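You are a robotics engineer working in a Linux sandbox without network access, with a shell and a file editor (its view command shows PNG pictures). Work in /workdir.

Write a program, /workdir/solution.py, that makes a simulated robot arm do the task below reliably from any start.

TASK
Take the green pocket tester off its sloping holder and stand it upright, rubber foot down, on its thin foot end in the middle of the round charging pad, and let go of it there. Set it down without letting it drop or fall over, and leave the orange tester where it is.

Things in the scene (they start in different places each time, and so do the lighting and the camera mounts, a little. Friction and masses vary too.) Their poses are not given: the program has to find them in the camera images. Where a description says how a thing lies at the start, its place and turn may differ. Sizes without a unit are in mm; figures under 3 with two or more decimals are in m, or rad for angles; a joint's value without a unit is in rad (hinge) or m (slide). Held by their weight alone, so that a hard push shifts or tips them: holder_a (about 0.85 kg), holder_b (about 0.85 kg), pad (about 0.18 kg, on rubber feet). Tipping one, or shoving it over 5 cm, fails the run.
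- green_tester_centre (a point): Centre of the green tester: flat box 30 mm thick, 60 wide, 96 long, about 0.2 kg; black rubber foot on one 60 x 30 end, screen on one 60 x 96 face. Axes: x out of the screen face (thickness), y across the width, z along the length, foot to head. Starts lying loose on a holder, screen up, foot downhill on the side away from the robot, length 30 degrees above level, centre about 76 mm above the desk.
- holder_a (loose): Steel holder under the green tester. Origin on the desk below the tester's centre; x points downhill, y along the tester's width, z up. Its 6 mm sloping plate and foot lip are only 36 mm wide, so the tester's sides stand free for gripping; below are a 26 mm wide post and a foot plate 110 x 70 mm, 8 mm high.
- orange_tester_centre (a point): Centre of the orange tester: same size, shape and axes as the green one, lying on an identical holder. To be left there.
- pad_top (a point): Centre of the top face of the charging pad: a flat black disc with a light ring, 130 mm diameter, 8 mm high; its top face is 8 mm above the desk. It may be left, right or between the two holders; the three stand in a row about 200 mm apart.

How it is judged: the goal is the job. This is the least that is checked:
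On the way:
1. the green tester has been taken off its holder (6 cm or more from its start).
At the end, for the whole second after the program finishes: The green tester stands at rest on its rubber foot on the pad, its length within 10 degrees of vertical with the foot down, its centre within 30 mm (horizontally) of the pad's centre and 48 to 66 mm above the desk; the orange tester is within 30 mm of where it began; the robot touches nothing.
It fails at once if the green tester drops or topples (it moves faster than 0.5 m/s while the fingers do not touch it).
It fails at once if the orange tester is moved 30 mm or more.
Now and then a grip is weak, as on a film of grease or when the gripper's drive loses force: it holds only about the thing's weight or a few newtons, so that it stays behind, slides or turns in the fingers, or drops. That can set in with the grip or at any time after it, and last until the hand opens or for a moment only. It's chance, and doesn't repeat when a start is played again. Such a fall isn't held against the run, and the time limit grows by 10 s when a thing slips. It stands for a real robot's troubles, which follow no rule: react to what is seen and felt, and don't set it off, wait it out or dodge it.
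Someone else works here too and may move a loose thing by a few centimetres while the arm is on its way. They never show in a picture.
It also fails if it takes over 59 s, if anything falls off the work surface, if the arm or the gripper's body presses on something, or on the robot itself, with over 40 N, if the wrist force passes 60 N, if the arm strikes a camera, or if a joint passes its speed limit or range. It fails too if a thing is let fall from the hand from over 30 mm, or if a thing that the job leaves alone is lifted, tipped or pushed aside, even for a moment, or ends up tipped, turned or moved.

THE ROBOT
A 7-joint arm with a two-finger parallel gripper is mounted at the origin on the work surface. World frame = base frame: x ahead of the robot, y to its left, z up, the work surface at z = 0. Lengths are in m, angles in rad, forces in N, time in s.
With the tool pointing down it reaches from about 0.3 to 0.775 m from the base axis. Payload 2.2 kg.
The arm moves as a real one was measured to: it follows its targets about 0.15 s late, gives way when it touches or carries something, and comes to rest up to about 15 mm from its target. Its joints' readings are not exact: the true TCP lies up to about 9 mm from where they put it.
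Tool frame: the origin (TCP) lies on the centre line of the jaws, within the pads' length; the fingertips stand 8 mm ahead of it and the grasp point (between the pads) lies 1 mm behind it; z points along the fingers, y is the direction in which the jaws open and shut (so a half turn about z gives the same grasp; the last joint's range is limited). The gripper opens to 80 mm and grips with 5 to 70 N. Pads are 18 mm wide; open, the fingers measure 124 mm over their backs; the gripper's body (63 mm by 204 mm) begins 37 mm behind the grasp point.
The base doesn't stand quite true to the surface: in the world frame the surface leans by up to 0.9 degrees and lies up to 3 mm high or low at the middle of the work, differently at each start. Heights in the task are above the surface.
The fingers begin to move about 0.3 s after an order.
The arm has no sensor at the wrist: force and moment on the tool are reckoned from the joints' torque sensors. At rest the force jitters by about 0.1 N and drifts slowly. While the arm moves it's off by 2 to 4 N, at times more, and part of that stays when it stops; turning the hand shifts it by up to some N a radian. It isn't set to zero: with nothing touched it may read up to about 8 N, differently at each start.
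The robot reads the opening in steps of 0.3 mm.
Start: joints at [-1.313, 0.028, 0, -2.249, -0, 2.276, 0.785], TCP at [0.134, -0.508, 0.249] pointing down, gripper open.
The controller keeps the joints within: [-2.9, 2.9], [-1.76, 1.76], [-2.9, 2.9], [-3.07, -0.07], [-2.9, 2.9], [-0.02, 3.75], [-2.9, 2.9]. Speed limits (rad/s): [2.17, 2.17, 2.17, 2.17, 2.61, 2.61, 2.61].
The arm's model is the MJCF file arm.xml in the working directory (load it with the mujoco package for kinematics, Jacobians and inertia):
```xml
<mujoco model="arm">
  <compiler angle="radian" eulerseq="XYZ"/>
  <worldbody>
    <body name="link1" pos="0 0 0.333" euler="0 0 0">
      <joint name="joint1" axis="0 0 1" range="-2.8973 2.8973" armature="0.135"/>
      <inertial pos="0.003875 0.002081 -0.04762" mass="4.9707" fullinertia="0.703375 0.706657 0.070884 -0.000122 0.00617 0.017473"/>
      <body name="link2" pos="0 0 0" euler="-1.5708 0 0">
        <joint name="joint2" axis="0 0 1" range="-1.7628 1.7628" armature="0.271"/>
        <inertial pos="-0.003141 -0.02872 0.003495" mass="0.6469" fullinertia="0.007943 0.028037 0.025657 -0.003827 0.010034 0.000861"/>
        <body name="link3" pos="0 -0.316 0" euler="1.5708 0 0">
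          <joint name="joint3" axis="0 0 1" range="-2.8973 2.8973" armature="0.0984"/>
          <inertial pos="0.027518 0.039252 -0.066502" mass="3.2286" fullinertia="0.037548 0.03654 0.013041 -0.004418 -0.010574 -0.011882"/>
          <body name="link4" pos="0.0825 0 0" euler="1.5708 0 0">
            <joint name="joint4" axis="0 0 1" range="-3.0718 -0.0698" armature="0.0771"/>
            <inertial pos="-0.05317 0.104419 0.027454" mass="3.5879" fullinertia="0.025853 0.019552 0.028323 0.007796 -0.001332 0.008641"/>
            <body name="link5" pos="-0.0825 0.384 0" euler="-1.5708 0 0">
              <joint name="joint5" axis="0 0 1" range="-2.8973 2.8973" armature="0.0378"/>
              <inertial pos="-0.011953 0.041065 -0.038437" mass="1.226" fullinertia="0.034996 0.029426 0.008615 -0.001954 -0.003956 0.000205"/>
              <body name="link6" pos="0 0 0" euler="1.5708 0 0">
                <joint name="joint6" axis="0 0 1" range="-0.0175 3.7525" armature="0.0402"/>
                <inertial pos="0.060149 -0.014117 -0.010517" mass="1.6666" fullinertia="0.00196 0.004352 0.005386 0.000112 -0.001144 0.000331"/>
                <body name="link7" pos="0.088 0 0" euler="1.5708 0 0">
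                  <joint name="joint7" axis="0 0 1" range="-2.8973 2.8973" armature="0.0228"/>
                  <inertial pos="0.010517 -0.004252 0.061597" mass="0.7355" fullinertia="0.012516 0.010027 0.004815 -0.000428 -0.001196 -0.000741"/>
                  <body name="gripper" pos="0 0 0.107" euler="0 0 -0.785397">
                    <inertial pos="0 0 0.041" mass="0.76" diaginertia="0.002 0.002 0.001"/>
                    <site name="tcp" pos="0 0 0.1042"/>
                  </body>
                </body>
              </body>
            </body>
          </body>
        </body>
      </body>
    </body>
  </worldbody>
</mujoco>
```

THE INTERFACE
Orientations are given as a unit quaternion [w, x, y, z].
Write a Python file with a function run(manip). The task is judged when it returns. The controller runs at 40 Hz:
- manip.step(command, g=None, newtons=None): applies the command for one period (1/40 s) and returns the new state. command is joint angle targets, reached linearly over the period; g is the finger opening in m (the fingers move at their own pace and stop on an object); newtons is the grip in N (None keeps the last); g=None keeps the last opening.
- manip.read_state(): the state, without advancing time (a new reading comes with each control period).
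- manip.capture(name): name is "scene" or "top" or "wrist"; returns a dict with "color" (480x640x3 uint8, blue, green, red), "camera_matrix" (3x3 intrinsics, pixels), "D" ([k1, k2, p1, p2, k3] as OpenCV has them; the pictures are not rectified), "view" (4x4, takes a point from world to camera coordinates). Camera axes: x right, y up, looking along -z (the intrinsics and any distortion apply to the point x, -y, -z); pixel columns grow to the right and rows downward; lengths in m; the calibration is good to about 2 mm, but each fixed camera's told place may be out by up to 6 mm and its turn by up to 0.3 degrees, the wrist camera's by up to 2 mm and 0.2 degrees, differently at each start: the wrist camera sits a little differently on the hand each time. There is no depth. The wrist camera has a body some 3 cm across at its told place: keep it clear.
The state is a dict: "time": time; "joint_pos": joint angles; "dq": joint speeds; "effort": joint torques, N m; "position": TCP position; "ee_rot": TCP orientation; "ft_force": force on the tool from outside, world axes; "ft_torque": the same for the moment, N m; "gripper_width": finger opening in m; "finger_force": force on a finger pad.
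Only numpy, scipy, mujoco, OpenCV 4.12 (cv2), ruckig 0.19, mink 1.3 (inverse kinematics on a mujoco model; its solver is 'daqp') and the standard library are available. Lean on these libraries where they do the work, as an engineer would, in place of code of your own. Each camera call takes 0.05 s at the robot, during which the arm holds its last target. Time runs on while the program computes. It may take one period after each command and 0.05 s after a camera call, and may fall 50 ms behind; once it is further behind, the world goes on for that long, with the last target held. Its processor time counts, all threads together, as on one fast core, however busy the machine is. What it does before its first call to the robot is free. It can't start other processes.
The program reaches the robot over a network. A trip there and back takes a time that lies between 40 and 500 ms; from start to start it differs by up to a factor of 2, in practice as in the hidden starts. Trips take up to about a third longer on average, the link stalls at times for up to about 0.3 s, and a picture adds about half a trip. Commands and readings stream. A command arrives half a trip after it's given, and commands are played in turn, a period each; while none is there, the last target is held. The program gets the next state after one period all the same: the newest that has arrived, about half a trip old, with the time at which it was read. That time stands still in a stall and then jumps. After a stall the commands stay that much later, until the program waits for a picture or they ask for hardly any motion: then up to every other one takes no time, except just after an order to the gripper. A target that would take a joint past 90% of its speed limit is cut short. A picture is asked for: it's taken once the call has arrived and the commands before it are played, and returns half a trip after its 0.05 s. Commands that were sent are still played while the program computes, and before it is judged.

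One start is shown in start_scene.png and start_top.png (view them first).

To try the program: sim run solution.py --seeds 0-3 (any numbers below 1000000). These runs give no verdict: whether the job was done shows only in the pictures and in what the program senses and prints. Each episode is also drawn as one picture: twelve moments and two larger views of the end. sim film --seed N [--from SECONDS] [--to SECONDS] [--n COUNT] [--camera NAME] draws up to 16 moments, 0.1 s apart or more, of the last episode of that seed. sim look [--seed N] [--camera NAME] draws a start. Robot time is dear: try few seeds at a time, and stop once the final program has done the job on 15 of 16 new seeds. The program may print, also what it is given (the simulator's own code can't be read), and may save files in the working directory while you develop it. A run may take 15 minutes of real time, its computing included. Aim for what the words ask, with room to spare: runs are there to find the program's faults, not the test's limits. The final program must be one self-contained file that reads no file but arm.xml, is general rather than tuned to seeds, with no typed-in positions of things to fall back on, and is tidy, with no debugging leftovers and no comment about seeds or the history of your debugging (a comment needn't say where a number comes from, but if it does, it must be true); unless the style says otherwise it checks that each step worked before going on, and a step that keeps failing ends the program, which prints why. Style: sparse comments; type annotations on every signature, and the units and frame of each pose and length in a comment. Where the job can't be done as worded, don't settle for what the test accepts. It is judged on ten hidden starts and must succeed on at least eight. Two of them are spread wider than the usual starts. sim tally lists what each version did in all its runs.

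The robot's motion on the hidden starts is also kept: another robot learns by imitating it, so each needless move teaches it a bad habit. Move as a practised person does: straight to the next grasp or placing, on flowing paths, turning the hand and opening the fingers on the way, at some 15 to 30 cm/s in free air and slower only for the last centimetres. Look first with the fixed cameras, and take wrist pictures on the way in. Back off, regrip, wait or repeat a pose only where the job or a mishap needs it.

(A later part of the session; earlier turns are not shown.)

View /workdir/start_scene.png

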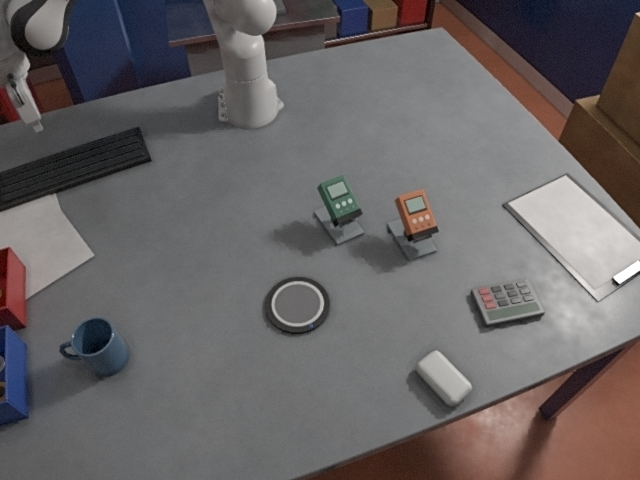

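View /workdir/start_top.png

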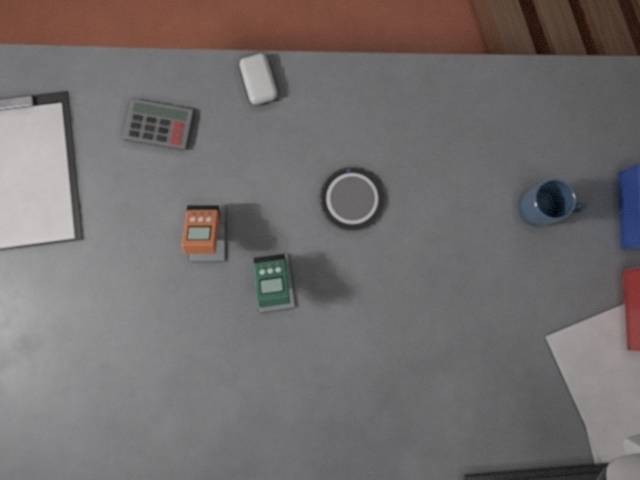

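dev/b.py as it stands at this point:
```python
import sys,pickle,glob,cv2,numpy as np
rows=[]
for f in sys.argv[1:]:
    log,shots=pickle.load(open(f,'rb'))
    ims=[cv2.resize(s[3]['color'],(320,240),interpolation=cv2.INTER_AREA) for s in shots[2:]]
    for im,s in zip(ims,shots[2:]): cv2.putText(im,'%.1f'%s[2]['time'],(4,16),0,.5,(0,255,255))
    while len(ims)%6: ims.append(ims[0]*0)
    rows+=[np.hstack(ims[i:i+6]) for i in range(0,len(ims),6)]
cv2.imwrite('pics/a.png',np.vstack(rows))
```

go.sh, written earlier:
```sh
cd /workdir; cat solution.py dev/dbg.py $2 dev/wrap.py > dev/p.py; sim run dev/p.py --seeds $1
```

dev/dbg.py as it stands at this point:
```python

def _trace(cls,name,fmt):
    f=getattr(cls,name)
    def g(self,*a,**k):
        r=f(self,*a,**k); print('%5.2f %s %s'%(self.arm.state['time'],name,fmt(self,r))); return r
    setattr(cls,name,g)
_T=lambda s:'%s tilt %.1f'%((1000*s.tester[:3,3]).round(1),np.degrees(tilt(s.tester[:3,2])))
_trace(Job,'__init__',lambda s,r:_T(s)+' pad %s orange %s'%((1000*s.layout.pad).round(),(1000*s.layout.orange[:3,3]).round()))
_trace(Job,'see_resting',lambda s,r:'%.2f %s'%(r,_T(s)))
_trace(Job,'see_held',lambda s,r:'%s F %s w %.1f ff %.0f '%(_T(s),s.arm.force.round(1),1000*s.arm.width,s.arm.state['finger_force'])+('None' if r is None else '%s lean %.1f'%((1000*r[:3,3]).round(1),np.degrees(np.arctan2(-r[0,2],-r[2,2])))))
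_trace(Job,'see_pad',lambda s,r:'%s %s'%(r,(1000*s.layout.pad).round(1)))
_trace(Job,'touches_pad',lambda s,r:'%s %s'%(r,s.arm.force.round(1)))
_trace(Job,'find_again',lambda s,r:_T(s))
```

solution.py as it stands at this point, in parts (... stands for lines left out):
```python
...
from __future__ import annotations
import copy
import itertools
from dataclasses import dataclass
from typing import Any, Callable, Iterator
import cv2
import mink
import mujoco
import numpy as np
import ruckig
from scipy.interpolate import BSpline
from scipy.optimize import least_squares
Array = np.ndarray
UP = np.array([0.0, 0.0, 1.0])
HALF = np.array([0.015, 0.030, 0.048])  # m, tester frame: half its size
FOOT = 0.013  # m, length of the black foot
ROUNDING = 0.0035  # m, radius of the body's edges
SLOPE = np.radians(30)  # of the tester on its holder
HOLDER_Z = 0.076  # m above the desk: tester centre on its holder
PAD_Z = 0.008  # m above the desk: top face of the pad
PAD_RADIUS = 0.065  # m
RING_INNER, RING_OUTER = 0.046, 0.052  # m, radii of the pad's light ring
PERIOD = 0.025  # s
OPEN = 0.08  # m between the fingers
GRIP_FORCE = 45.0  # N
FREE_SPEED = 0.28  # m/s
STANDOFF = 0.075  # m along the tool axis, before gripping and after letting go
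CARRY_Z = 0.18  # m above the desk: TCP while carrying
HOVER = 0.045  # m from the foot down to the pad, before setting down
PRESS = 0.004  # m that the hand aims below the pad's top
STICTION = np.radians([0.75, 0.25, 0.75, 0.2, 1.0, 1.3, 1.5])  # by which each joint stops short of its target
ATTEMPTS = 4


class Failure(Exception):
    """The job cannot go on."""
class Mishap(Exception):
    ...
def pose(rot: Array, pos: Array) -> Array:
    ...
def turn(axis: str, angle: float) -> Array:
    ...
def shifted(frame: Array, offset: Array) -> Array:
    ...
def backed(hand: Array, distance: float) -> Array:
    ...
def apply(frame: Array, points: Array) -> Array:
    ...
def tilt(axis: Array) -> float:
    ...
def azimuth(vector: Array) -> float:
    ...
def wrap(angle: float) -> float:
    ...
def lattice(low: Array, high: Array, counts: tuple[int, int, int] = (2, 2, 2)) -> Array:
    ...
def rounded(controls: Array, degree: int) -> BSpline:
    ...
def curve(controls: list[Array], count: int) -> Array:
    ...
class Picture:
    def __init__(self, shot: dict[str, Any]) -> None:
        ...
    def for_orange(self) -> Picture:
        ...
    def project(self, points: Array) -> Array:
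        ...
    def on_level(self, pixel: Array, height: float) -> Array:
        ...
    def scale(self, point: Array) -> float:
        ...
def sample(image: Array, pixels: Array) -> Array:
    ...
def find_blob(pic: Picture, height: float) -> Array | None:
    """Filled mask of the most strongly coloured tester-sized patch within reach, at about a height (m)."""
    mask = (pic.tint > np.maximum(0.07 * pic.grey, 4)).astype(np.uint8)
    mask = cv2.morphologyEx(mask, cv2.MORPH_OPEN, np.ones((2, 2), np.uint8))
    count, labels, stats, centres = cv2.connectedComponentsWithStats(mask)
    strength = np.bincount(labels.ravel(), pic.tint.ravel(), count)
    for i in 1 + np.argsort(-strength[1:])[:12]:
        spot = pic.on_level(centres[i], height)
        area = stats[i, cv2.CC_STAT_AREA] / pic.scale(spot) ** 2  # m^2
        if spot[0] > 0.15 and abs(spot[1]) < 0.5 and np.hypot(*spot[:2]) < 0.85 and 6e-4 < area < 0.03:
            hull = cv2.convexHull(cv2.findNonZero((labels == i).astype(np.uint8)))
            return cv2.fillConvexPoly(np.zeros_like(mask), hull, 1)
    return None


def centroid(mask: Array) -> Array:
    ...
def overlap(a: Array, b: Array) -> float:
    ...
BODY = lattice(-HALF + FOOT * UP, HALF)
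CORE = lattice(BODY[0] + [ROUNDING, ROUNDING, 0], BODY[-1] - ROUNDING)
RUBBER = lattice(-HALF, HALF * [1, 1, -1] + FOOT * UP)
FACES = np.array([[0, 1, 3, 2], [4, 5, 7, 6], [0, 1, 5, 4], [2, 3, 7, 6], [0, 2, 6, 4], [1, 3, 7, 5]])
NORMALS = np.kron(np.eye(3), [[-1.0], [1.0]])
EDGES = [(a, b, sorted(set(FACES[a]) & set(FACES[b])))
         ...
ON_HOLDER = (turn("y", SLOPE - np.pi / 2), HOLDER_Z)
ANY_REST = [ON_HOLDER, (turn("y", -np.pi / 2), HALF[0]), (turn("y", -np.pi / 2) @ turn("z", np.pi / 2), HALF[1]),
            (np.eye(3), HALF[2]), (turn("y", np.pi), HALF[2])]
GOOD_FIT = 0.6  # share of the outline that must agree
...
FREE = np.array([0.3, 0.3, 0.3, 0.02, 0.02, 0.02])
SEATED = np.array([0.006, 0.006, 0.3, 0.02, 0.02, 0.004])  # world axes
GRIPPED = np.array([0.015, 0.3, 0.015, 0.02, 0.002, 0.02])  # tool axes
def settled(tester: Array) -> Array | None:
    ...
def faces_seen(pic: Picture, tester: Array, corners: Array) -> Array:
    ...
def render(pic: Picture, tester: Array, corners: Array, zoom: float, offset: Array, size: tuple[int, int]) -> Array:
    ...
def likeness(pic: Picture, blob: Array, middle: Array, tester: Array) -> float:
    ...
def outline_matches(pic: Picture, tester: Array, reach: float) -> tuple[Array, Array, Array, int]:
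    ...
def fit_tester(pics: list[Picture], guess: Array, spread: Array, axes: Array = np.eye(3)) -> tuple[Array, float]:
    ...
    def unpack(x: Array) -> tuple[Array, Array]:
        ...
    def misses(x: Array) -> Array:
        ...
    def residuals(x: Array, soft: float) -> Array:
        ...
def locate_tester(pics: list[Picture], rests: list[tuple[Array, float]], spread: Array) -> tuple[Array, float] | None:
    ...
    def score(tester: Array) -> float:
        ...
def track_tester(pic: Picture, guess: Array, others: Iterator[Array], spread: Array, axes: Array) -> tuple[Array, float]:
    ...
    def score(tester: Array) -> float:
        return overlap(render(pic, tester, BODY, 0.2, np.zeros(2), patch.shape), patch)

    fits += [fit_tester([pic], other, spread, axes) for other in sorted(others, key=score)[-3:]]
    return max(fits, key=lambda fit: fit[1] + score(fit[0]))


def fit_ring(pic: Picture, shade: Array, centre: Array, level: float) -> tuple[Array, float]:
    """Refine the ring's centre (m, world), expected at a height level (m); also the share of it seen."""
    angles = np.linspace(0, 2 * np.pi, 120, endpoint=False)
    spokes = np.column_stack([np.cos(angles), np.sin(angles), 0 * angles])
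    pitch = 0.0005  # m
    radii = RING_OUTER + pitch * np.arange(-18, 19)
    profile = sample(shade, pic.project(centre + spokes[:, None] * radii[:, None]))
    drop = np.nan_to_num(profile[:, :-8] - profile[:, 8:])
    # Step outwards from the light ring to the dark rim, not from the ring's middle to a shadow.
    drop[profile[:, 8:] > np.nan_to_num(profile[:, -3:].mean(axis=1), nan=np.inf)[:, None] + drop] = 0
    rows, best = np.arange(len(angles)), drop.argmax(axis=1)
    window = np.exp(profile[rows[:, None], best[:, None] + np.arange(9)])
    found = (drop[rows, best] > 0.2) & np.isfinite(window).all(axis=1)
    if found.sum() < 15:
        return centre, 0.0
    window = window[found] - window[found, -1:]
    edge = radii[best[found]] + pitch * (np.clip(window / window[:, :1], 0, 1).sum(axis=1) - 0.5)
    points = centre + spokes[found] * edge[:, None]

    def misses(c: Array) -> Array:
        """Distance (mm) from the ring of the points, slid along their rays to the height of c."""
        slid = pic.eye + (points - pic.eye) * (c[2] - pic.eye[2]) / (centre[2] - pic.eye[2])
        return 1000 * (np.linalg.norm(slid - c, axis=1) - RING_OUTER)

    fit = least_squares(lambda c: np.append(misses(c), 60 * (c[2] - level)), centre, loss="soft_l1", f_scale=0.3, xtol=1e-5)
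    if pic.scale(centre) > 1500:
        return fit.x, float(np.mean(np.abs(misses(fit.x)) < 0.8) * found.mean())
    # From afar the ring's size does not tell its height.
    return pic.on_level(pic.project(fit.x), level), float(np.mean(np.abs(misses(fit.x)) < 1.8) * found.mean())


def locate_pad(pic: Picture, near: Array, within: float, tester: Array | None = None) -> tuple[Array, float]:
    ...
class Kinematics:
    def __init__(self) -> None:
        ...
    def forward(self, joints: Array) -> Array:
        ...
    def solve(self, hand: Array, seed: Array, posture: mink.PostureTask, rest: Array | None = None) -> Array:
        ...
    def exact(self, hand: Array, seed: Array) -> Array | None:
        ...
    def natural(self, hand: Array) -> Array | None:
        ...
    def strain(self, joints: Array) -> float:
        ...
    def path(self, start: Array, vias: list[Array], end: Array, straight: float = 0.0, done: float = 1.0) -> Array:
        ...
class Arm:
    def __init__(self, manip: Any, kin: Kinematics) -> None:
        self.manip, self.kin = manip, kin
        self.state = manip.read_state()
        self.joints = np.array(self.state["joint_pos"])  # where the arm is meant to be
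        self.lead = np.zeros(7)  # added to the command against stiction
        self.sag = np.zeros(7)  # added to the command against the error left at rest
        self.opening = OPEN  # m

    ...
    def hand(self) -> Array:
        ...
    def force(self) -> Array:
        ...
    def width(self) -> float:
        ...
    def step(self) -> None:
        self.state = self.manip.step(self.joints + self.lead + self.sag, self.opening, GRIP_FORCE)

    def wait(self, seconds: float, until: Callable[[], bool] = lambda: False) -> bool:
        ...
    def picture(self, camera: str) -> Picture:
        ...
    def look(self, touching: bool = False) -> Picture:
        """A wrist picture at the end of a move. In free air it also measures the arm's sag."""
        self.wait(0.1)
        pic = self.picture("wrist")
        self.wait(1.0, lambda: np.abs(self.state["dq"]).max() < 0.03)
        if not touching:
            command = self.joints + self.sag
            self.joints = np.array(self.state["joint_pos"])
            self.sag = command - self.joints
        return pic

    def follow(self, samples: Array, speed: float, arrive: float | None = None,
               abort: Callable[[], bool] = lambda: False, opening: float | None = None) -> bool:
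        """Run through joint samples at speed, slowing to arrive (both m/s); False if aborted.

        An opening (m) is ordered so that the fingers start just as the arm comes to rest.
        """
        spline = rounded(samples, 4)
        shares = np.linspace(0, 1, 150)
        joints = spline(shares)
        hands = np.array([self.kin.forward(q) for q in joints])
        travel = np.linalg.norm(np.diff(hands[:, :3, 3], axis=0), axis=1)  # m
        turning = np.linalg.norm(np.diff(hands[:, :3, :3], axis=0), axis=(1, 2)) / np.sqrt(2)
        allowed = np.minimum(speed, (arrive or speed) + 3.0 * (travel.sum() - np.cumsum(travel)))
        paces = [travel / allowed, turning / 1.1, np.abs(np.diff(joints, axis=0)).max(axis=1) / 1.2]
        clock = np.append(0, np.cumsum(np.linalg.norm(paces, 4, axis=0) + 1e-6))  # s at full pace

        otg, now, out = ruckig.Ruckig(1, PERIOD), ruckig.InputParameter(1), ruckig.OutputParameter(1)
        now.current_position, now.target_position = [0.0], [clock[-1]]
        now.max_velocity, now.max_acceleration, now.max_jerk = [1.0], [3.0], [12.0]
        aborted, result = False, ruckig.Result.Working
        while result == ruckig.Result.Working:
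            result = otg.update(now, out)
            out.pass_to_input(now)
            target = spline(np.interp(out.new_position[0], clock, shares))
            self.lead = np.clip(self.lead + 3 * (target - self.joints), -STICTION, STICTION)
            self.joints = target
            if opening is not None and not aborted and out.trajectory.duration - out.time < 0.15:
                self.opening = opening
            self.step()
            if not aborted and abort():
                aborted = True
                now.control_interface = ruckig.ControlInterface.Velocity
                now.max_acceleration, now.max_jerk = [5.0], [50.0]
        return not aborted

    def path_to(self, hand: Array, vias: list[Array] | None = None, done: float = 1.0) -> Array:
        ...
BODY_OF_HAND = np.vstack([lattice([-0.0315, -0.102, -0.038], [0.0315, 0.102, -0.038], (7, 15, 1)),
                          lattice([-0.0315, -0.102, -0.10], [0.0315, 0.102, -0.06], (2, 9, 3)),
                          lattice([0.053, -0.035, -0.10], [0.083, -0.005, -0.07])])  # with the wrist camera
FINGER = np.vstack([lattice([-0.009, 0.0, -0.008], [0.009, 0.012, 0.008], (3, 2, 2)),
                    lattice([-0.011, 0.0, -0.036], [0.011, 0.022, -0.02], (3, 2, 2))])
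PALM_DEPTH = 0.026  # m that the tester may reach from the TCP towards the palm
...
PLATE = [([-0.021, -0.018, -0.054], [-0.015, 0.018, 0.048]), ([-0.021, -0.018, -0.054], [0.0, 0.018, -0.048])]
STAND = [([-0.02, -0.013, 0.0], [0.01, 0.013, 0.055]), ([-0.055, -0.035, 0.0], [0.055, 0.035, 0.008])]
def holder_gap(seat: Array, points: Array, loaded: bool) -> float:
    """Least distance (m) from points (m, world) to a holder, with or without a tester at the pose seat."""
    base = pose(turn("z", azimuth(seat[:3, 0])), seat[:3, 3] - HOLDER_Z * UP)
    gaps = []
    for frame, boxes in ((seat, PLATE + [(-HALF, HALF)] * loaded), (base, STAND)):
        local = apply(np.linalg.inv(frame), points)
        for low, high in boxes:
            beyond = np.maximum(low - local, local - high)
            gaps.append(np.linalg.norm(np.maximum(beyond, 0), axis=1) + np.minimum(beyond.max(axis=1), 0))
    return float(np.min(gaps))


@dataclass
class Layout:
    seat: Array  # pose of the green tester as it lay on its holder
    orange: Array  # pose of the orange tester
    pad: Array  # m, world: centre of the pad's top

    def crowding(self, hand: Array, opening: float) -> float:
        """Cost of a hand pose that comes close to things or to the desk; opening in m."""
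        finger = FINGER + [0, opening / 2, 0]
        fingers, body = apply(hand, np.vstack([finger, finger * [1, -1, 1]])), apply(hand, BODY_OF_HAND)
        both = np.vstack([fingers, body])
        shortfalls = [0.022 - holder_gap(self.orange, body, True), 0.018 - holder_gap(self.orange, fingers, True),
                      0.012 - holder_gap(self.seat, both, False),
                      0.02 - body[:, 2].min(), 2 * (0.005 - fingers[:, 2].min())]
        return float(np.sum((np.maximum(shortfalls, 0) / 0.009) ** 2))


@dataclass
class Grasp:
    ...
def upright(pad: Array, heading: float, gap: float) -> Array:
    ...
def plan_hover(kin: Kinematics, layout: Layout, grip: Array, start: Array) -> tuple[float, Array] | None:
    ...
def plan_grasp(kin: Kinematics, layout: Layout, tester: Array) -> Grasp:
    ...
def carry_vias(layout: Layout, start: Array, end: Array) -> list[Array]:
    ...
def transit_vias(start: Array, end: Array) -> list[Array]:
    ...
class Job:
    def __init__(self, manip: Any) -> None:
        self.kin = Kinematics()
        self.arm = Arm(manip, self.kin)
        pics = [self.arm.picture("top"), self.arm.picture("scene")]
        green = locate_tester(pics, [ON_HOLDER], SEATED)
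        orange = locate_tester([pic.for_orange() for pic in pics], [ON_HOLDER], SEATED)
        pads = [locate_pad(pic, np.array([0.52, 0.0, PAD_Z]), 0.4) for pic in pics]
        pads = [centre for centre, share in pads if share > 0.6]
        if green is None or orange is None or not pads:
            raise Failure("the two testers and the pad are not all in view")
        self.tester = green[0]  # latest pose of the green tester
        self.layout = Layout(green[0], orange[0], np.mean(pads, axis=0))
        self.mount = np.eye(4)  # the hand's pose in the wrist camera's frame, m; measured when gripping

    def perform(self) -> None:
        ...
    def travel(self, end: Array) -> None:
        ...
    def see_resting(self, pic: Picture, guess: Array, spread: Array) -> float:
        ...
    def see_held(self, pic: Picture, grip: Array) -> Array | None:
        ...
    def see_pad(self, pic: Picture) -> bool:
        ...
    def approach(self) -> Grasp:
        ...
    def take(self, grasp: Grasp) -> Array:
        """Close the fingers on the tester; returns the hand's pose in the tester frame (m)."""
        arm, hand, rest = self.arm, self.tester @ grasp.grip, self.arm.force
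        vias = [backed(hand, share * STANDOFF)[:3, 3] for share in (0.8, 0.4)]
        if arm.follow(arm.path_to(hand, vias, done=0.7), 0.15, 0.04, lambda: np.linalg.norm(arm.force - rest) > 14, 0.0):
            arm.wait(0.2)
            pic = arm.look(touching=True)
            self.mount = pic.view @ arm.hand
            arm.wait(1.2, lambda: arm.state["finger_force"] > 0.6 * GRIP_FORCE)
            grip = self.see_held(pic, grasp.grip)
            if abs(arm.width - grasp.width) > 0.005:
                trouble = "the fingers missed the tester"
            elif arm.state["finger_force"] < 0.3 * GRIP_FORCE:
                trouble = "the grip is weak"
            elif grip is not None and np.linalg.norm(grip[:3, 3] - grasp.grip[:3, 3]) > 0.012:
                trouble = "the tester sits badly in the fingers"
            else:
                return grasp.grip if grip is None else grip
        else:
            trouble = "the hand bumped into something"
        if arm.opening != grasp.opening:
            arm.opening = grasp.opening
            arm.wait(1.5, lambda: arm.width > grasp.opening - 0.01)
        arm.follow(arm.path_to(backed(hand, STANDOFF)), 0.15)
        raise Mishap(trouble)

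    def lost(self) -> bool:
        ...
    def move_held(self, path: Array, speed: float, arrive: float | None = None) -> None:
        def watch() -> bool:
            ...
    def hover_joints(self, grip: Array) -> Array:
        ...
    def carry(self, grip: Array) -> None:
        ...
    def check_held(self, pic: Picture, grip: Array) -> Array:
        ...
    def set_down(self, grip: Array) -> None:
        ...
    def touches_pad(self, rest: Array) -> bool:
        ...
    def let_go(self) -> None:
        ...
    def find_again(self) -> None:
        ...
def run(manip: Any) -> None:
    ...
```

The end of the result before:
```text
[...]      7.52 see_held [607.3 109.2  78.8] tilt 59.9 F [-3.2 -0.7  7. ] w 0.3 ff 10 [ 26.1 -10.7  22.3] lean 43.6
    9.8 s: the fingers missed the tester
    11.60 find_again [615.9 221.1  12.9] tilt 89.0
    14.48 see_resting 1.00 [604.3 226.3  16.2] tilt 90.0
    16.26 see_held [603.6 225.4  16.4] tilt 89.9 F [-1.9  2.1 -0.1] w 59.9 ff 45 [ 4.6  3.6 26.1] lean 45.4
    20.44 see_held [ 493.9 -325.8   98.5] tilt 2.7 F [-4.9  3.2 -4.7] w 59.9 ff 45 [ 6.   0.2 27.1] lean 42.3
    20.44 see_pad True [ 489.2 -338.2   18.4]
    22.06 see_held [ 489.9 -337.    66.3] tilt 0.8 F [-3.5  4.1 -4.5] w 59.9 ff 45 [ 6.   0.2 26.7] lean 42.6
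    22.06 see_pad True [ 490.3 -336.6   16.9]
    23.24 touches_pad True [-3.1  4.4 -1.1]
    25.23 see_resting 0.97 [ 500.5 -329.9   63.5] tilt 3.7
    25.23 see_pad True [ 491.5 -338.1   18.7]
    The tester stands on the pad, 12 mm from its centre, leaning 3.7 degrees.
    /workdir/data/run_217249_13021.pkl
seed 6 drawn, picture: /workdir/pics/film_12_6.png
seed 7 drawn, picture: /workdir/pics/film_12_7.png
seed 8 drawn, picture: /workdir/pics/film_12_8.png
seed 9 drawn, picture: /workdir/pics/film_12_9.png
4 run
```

```bash
cd /workdir; cat > dev/h.py <<'E'
import sys,pickle,glob;sys.path.insert(0,'.')
from solution import *
np.set_printoptions(precision=2,suppress=True,linewidth=170)
K=Kinematics()
def jac(q):
    K.forward(q);mujoco.mj_comPos(K.model,K.data);J=np.zeros((6,7));mujoco.mj_jacSite(K.model,K.data,J[:3],J[3:],0);return J
# samples: slow smooth motion, no contact; regress cmd(t-d)-q on models
S=[]
for f in sorted(glob.glob('data/run*')):
    log,shots=pickle.load(open(f,'rb'))
    cuts=[s[1] for s in shots if s[0]=='wrist']
    c=np.array([l[0] for l in log]);q=np.array([l[3]['joint_pos'] for l in log]);w=np.array([l[3]['gripper_width'] for l in log])
    for n,i,s,_ in shots:
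        if n!='wrist' or np.abs(s['dq']).max()>.03: continue
        # last direction each joint really moved in
        sg=np.zeros(7)
        for j in range(7):
            d=s['joint_pos'][j]-q[:i,j][::-1];k=np.argmax(np.abs(d)>.003);sg[j]=np.sign(d[k]) if k<50 else np.nan
        P=K.forward(s['joint_pos'])[:3,3]
        if (s['gripper_width']<.075 and P[2]<.105 and abs(tilt(K.forward(s['joint_pos'])[:3,0])-np.pi/2)>0 and K.forward(s['joint_pos'])[2,0]<0) or abs(s['gripper_width']-.06)>.003 and s['gripper_width']<.07: continue
        S.append((c[i-1]-s['joint_pos'],jac(s['joint_pos']),sg,s['gripper_width']<.075 and P[2]>.105,f))
print(len(S))
Kq=np.array([40,30,50,25,35,25,10.])
for kx,kr in((0,0),(200,15),(400,15),(750,15),(750,5),(750,30),(1000,15)):
    Kx=np.array([kx]*3+[kr]*3);T=np.array([(np.diag(Kq)+J.T@np.diag(Kx)@J)@e-2*l*J[2] for e,J,s,l,f in S]);sg=np.array([x[2] for x in S]);o=[]
    for j in range(7):
        m=np.isfinite(sg[:,j]);A=np.c_[sg[m,j],np.ones(m.sum())];x=np.linalg.lstsq(A,T[m,j],rcond=None)[0];o.append([*x,np.std(A@x-T[m,j])/abs(x[0])])
    print(kx,kr,*np.array(o).T,sep='  ')
E
python dev/h.py
```

```text
39
0  0  [0.42 0.13 0.5  0.31 0.64 0.61 0.26]  [-0.03  0.21 -0.17 -0.05  0.11 -0.05  0.01]  [0.64 3.32 0.69 1.17 0.43 0.53 0.29]
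200  15  [ 0.35 -0.02  0.5   0.28  0.68  0.94  0.48]  [-0.1  -0.14 -0.32  0.36  0.11 -0.    0.06]  [ 0.97 20.42  1.05  1.89  0.34  0.5   0.15]
400  15  [ 0.32 -0.03  0.49  0.3   0.69  1.03  0.48]  [-0.16 -0.47 -0.34  0.68  0.1   0.03  0.06]  [ 1.13 14.91  1.33  2.11  0.34  0.52  0.15]
750  15  [ 0.28 -0.06  0.47  0.34  0.71  1.18  0.48]  [-0.25 -1.04 -0.39  1.25  0.07  0.07  0.06]  [ 1.64 14.56  1.92  2.57  0.37  0.57  0.15]
750  5  [0.31 0.03 0.46 0.37 0.69 1.01 0.33]  [-0.24 -1.03 -0.32  1.19  0.06  0.06  0.03]  [ 1.39 25.61  1.83  1.98  0.37  0.59  0.2 ]
750  30  [ 0.24 -0.19  0.48  0.3   0.74  1.43  0.7 ]  [-0.27 -1.06 -0.51  1.33  0.08  0.09  0.12]  [2.33 4.36 2.09 3.78 0.49 0.55 0.16]
1000  15  [ 0.26 -0.07  0.45  0.37  0.72  1.29  0.48]  [-0.32 -1.45 -0.43  1.65  0.05  0.1   0.06]  [ 2.18 15.23  2.41  2.9   0.41  0.61  0.15]
```

```bash
cd /workdir; python - <<'E'
import re
s=open('solution.py').read()
s=re.sub(r"STICTION = .*\n","",s);s=re.sub(r" +self.lead = .*\n","",s)
s=s.replace("self.joints + self.lead + self.sag","self.joints + self.sag").replace("            target = spline(","            self.joints = spline(").replace("            self.joints = target\n","")
s=s.replace("# added to the command against the error left at rest","# command minus reading, at rest")
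open('solution.py','w').write(s)
E
grep -n "lead" solution.py; python dev/b.py data/run_217254* data/run_217249* data/run_217235*; sim film --seed 9 --from 5 --to 10 --n 12 --camera scene
```

View /workdir/pics/a.png

```text
picture: /workdir/pics/part_0_9.png
```

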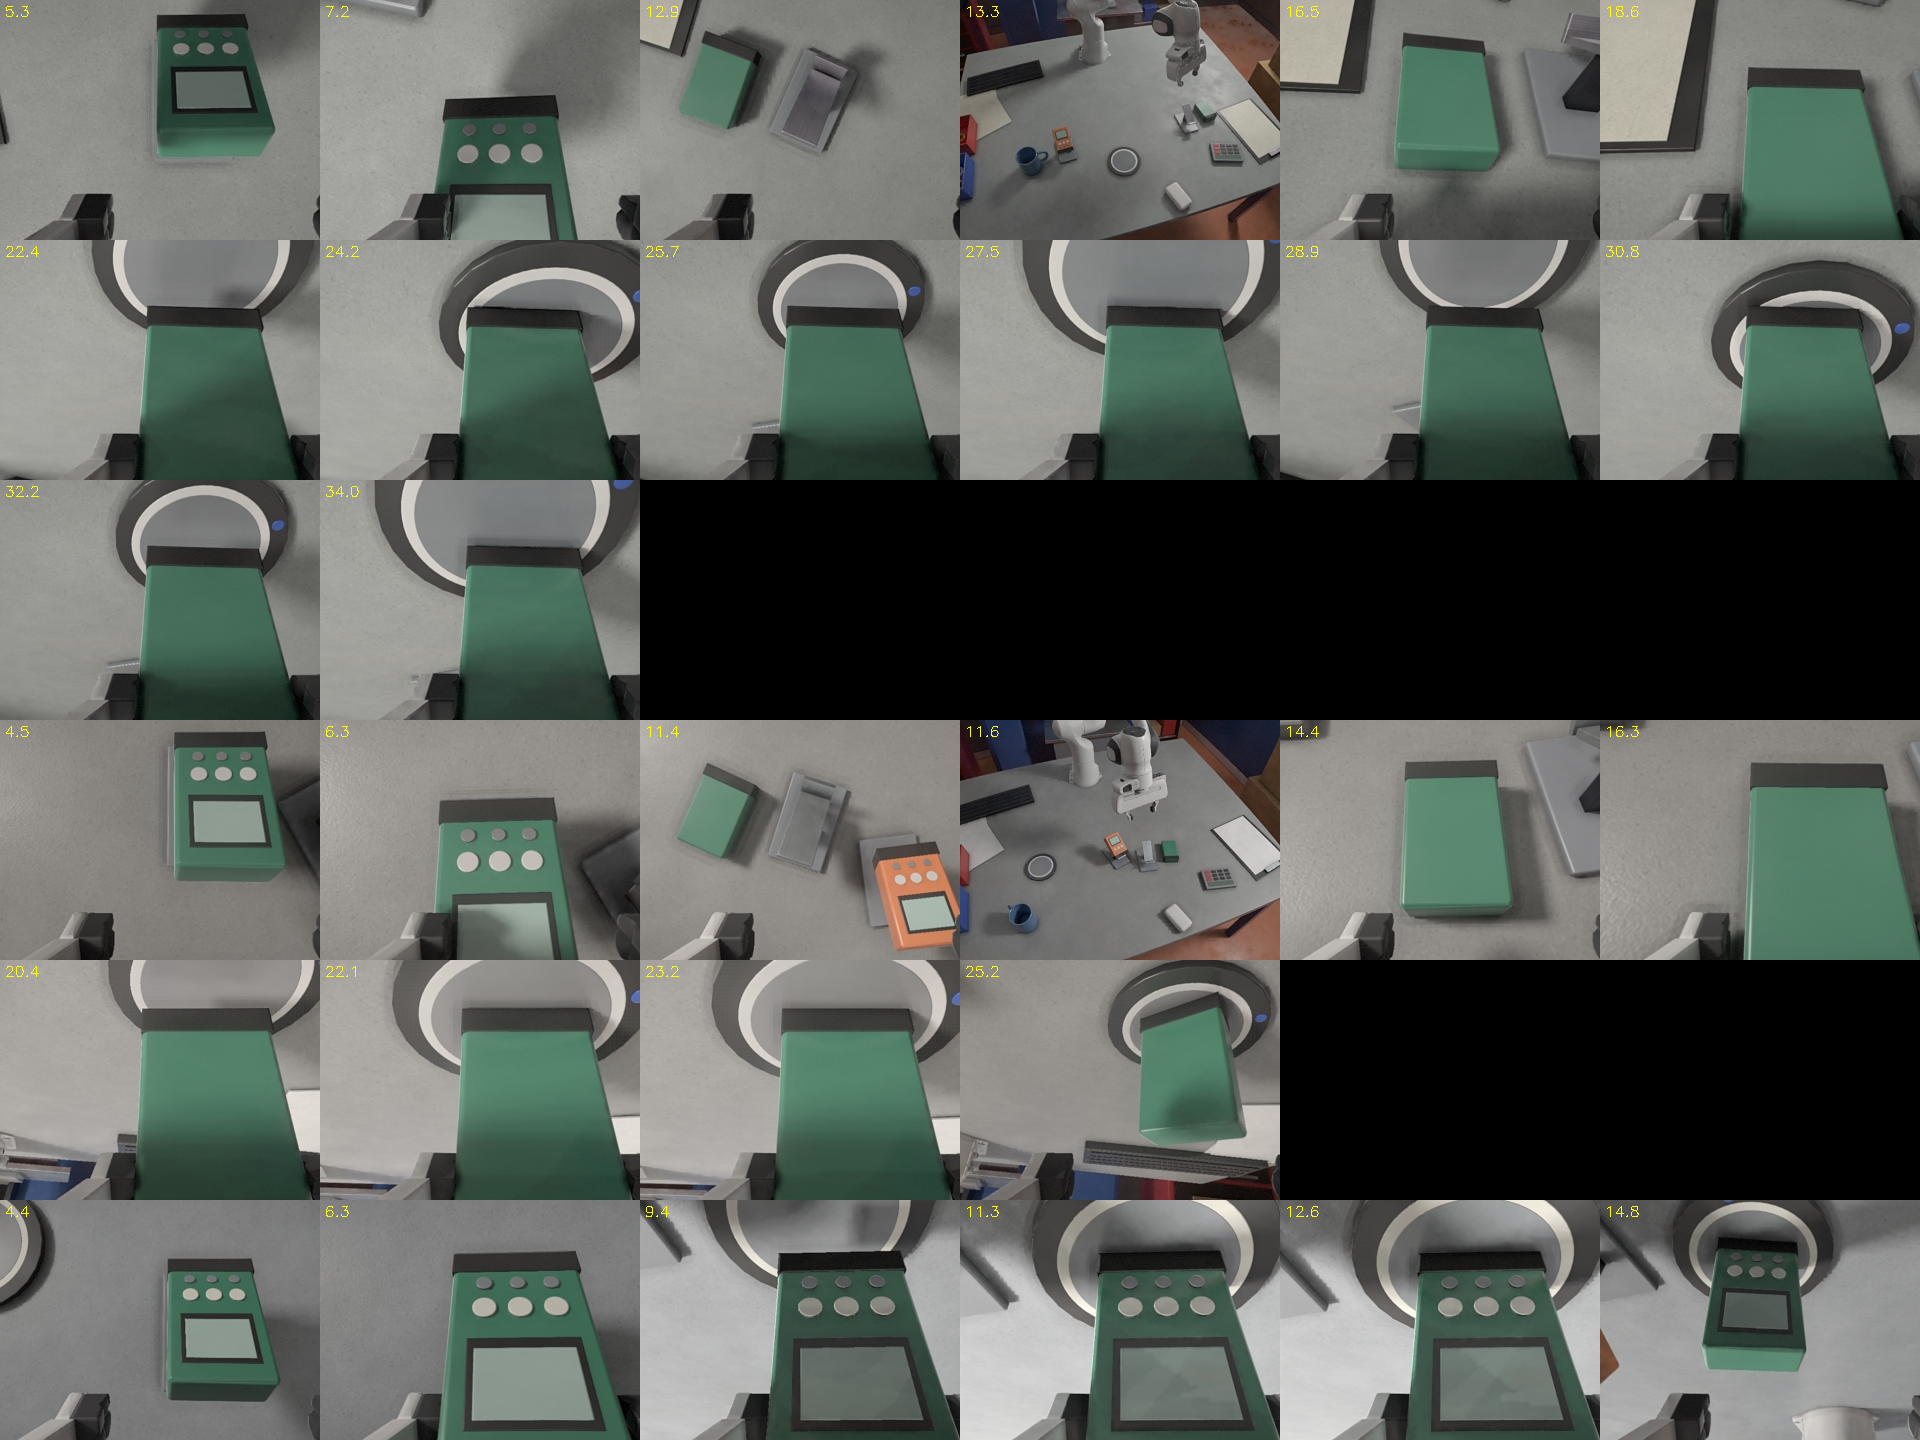

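```bash
cd /workdir; cat > dev/m.py <<'E'
import sys,pickle,glob;sys.path.insert(0,'.')
from solution import *
np.set_printoptions(precision=3,suppress=True,linewidth=170)
ims=[]
for f in sorted(glob.glob('data/run*')):
    log,shots=pickle.load(open(f,'rb'));P=[Picture(s[3]) for s in shots[:2]]
    p=P[1];b,g,r=p.channels;m=((b-r>.25*p.grey)&(g-r>.12*p.grey)&(b>g)).astype(np.uint8);m[:250]=0;m[:,:45]=0;m[:,260:]=0
    m=cv2.morphologyEx(m,cv2.MORPH_CLOSE,np.ones((9,9)));k,l,st,c=cv2.connectedComponentsWithStats(m);i=1+st[1:,4].argmax();mug=p.on_level(c[i],.05)
    things=[locate_tester(P,[ON_HOLDER],SEATED)[0][:3,3],locate_tester([x.for_orange() for x in P],[ON_HOLDER],SEATED)[0][:3,3],locate_pad(P[0],np.array([.52,0,PAD_Z]),.4)[0]]
    print(f,mug,[round(float(np.linalg.norm((t-mug)[:2])),3) for t in things])
    if '217254' in f or '35796' in f:
      for p,s in zip(P,shots):
        im=s[3]['color'].copy();a=np.linspace(0,6.3,40);im=cv2.resize(im,None,fx=4,fy=4)
        for z,col in((0,(0,255,0)),(.08,(0,0,255)),(.1,(0,255,255))): cv2.polylines(im,[(4*p.project(np.c_[mug[0]+.04*np.cos(a),mug[1]+.04*np.sin(a),z+0*a])).astype(np.int32)],True,col)
        x,y=(4*p.project(mug)).astype(int);ims.append(cv2.getRectSubPix(im,(440,440),(float(x),float(y))))
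cv2.imwrite('pics/a.png',np.hstack(ims))
E
python dev/m.py
```

View /workdir/pics/a.png

```text
data/run_216166_23891.pkl [ 0.605 -0.383  0.05 ] [0.564, 0.4, 0.279]
data/run_216166_35796.pkl [ 0.676 -0.433  0.05 ] [0.463, 0.661, 0.299]
data/run_216778_12367.pkl [ 0.726 -0.426  0.05 ] [0.22, 0.481, 0.629]
data/run_216782_24245.pkl [ 0.642 -0.362  0.05 ] [0.588, 0.169, 0.333]
data/run_216785_8312.pkl [ 0.659 -0.377  0.05 ] [0.235, 0.437, 0.624]
data/run_216798_31740.pkl [ 0.739 -0.422  0.05 ] [0.505, 0.589, 0.391]
data/run_217235_28153.pkl [ 0.644 -0.394  0.05 ] [0.299, 0.663, 0.525]
data/run_217249_13021.pkl [ 0.722 -0.397  0.05 ] [0.523, 0.434, 0.23]
data/run_217254_38758.pkl [ 0.619 -0.38   0.05 ] [0.678, 0.141, 0.359]
data/run_217258_15904.pkl [ 0.603 -0.396  0.05 ] [0.696, 0.431, 0.143]
```

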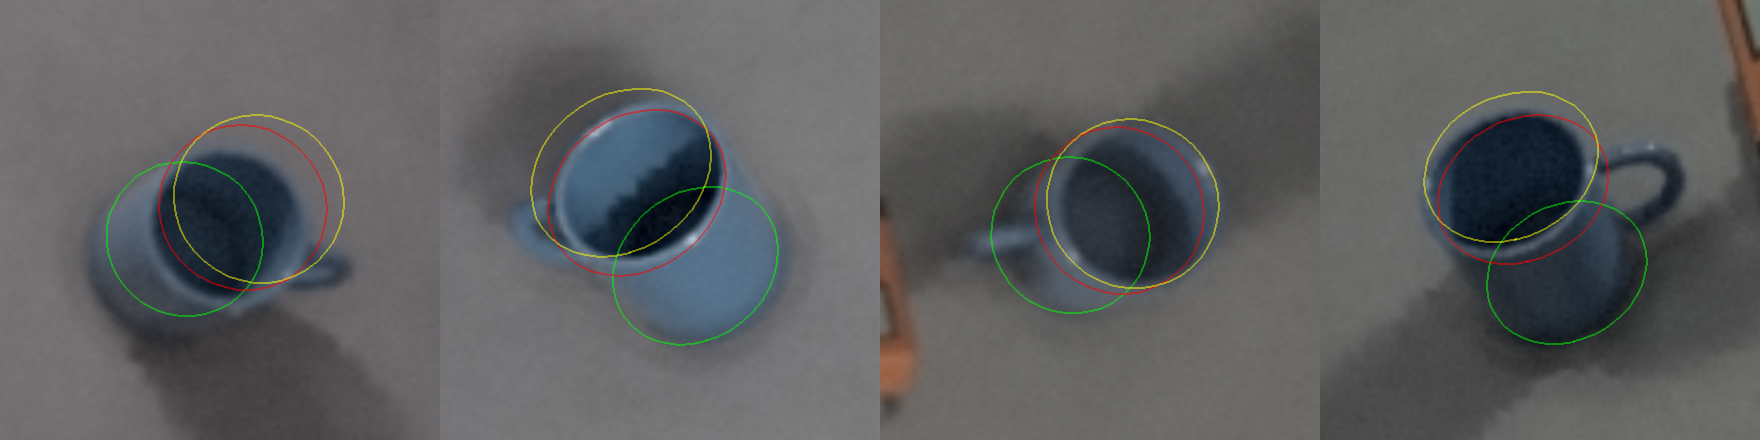

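```bash
cd /workdir; python - <<'E'
s=open('solution.py').read()
def rep(a,b):
    global s
    assert s.count(a)>=1,a
    s=s.replace(a,b)
rep("PRESS = 0.004","PRESS = 0.007")
rep("def fit_ring(",'''def locate_mug(pic: Picture) -> Array | None:
    """The centre (m, world) of the blue mug, if it stands within reach."""
    other, (blue, green, red) = copy.copy(pic), pic.channels
    other.tint = np.minimum(green - red, blue - green)
    blob = find_blob(other, MUG_HEIGHT / 2)
    return None if blob is None else pic.on_level(centroid(blob), MUG_HEIGHT / 2)


def fit_ring(''')
rep("\nPERIOD =","MUG_RADIUS, MUG_HEIGHT = 0.045, 0.09  # m, a mug among the clutter\n\nPERIOD =")
rep("tester-sized patch","hand-sized patch")
rep('''    pad: Array  # m, world: centre of the pad's top
''','''    pad: Array  # m, world: centre of the pad's top
    mug: Array | None  # m, world: centre of the mug
''')
rep('''fingers[:, 2].min())]
''','''fingers[:, 2].min())]
        if self.mug is not None:
            beside = np.linalg.norm(both[:, :2] - self.mug[:2], axis=1) - MUG_RADIUS
            shortfalls.append(0.02 - np.maximum(beside, both[:, 2] - MUG_HEIGHT).min())
''')
rep("np.mean(pads, axis=0))","np.mean(pads, axis=0), locate_mug(pics[1]))")
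rep("- rest) > 14","- rest) > 10")
rep('''        if arm.opening != grasp.opening:
''','''        if arm.opening != grasp.opening:
            if np.linalg.norm(arm.force - rest) > 5:  # a finger pressing on the tester would drag it along
                arm.follow(arm.path_to(backed(arm.hand, 0.005)), 0.05)
''')
open('solution.py','w').write(s)
s=open('dev/plan.py').read().replace("PAD_Z]))","PAD_Z]),None)");open('dev/plan.py','w').write(s)
s=open('dev/dbg.py').read().replace("(1000*s.layout.orange[:3,3]).round()))","(1000*s.layout.orange[:3,3]).round())+' mug %s'%s.layout.mug)");open('dev/dbg.py','w').write(s)
E
sh dev/go.sh 6-9
```

```text
seed 6: ran (24.88 s, 1.1 s of it while the program computed)
  peaks (forces smoothed over 0.04 s; joint_speed as a share of its limit): {'wrist_N': 5.62, 'joint_speed': 0.47}
  printed:
     0.51 __init__ [565.6 296.3  72.6] tilt 60.0 pad [682. -27.   8.] orange [ 577. -245.   76.] mug [ 0.6158 -0.3758  0.045 ]
     5.39 see_resting 1.00 [570.7 297.3  84.5] tilt 60.2
     7.29 see_held [569.6 296.6  84.5] tilt 58.7 F [-6.4  1.6 -0.5] w 59.9 ff 45 [ 3.1  0.2 25.5] lean 34.2
    10.42 see_held [684.5 -27.9  90.9] tilt 2.2 F [-3.8  3.   0.7] w 59.9 ff 45 [ 3.5  0.4 25.6] lean 35.0
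    10.42 see_pad True [688.1 -37.5  15.3]
    12.13 see_held [685.1 -38.9  61.3] tilt 0.8 F [-2.9  2.4  5. ] w 59.9 ff 45 [ 3.2  0.4 25.7] lean 34.6
    12.13 see_pad True [687.1 -36.1  14.1]
    12.13 touches_pad True [-2.9  2.4  5. ]
    14.38 see_resting 0.77 [682.8 -37.2  47.8] tilt 11.7
    14.38 see_pad True [687.  -38.1  12.5]
    14.4 s: the tester did not stay upright on the middle of the pad
    17.53 find_again [685.2 -35.5  62.9] tilt 1.8
    20.41 see_resting 0.69 [684.4 -38.9  47.1] tilt 0.5
    20.41 see_resting 0.79 [683.2 -37.1  49.2] tilt 11.6
    22.70 see_held [684.5 -38.4  60.5] tilt 1.3 F [-2.6  4.   3. ] w 59.9 ff 45 [-8.3  0.8 12.5] lean -48.0
    Stopped: the hand cannot reach [ 0.712 -0.093  0.124].
    /workdir/data/run_217495_38758.pkl
seed 7: ran (16.48 s, 0.33 s of it while the program computed)
  peaks (forces smoothed over 0.04 s; joint_speed as a share of its limit): {'wrist_N': 6.69, 'joint_speed': 0.46}
  printed:
     0.53 __init__ [446.  282.3  72.1] tilt 60.0 pad [ 596. -251.    8.] orange [544.  31.  75.] mug [ 0.6047 -0.4012  0.045 ]
     5.08 see_resting 1.00 [452.9 282.2  83.5] tilt 60.3
     6.95 see_held [451.3 281.1  83.4] tilt 59.2 F [-2.9 -0.9  2.1] w 59.9 ff 45 [ 4.   0.4 24.4] lean 33.5
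    11.03 see_held [ 598.4 -256.3   93.3] tilt 3.8 F [-1.2  0.3 -2.5] w 59.9 ff 45 [ 4.  -1.2 24.1] lean 34.1
    11.03 see_pad True [ 604.4 -260.3   16.2]
    12.80 see_held [ 603.  -259.1   62.9] tilt 0.1 F [-2.  -0.6  2.7] w 59.9 ff 45 [ 4.1 -1.1 24. ] lean 34.2
    12.80 see_pad True [ 603.4 -260.1   15.3]
    12.80 touches_pad True [-2.  -0.6  2.7]
    15.00 see_resting 1.00 [ 601.9 -260.8   62.2] tilt 1.5
    15.00 see_pad True [ 603.6 -262.6   16.5]
    The tester stands on the pad, 2 mm from its centre, leaning 1.5 degrees.
    /workdir/data/run_217457_15904.pkl
seed 8: ran (14.91 s, 0.31 s of it while the program computed)
  peaks (forces smoothed over 0.04 s; joint_speed as a share of its limit): {'wrist_N': 7.07, 'joint_speed': 0.41}; upsets: ['pad was moved 16 mm at 8.2 s']
  printed:
     0.67 __init__ [ 515.3 -124.5   70.9] tilt 59.9 pad [473. 101.   8.] orange [502. 254.  72.] mug [ 0.6467 -0.4016  0.045 ]
     4.44 see_resting 1.00 [ 514.1 -128.7   78.3] tilt 59.8
     6.33 see_held [ 514.3 -127.4   79.1] tilt 57.7 F [5.4 1.3 3.6] w 59.9 ff 45 [-0.1 -2.  26.4] lean 32.9
     9.47 see_held [474.4 109.9  93.6] tilt 3.9 F [ 4.   1.7 -2.5] w 59.9 ff 45 [ 0.3 -1.2 26. ] lean 33.9
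     9.47 see_pad True [486.  110.8  12.9]
    11.31 see_held [485.2 110.5  60.8] tilt 0.1 F [6.1 0.6 3. ] w 59.9 ff 45 [ 0.3 -1.3 25.9] lean 33.9
    11.31 see_pad True [485.5 111.7  12.5]
    11.31 touches_pad True [6.1 0.6 3. ]
    13.50 see_resting 1.00 [485.7 109.1  59. ] tilt 1.6
    13.50 see_pad True [486.  109.2  12.1]
    The tester stands on the pad, 0 mm from its centre, leaning 1.6 degrees.
    /workdir/data/run_217464_28153.pkl
seed 9: ran (16.05 s, 0.54 s of it while the program computed)
  peaks (forces smoothed over 0.04 s; joint_speed as a share of its limit): {'wrist_N': 3.69, 'joint_speed': 0.38}; upsets: ['pad was moved 22 mm at 9.0 s']
  printed:
     0.38 __init__ [606.4 113.1  72.7] tilt 60.0 pad [ 504. -312.    8.] orange [549.   1.  75.] mug [ 0.7226 -0.3978  0.045 ]
     4.68 see_resting 1.00 [609.7 109.4  79.8] tilt 60.2
     6.52 see_held [607.7 110.1  79.6] tilt 60.1 F [-4.1  2.3 -0.9] w 59.9 ff 45 [ 8.1 -0.9 26.6] lean 45.4
     9.68 see_held [ 503.3 -317.8   96.6] tilt 2.4 F [-3.8  1.6 -4.2] w 59.9 ff 45 [ 8.4  0.4 26.9] lean 45.5
     9.68 see_pad True [ 490.6 -337.1   19.6]
    11.41 see_held [ 487.9 -337.4   65.4] tilt 0.2 F [-3.1  2.6 -1.9] w 59.9 ff 45 [ 8.6  0.4 26.7] lean 45.9
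    11.41 see_pad True [ 490.6 -336.8   17. ]
    12.50 touches_pad True [-2.8  3.   1. ]
    14.62 see_resting 1.00 [ 487.7 -338.    64.7] tilt 2.0
    14.62 see_pad True [ 489.9 -338.8   17.4]
    The tester stands on the pad, 2 mm from its centre, leaning 2.0 degrees.
    /workdir/data/run_217475_13021.pkl
seed 6 drawn, picture: /workdir/pics/film_16_6.png
seed 7 drawn, picture: /workdir/pics/film_16_7.png
seed 8 drawn, picture: /workdir/pics/film_16_8.png
seed 9 drawn, picture: /workdir/pics/film_16_9.png
4 run
```

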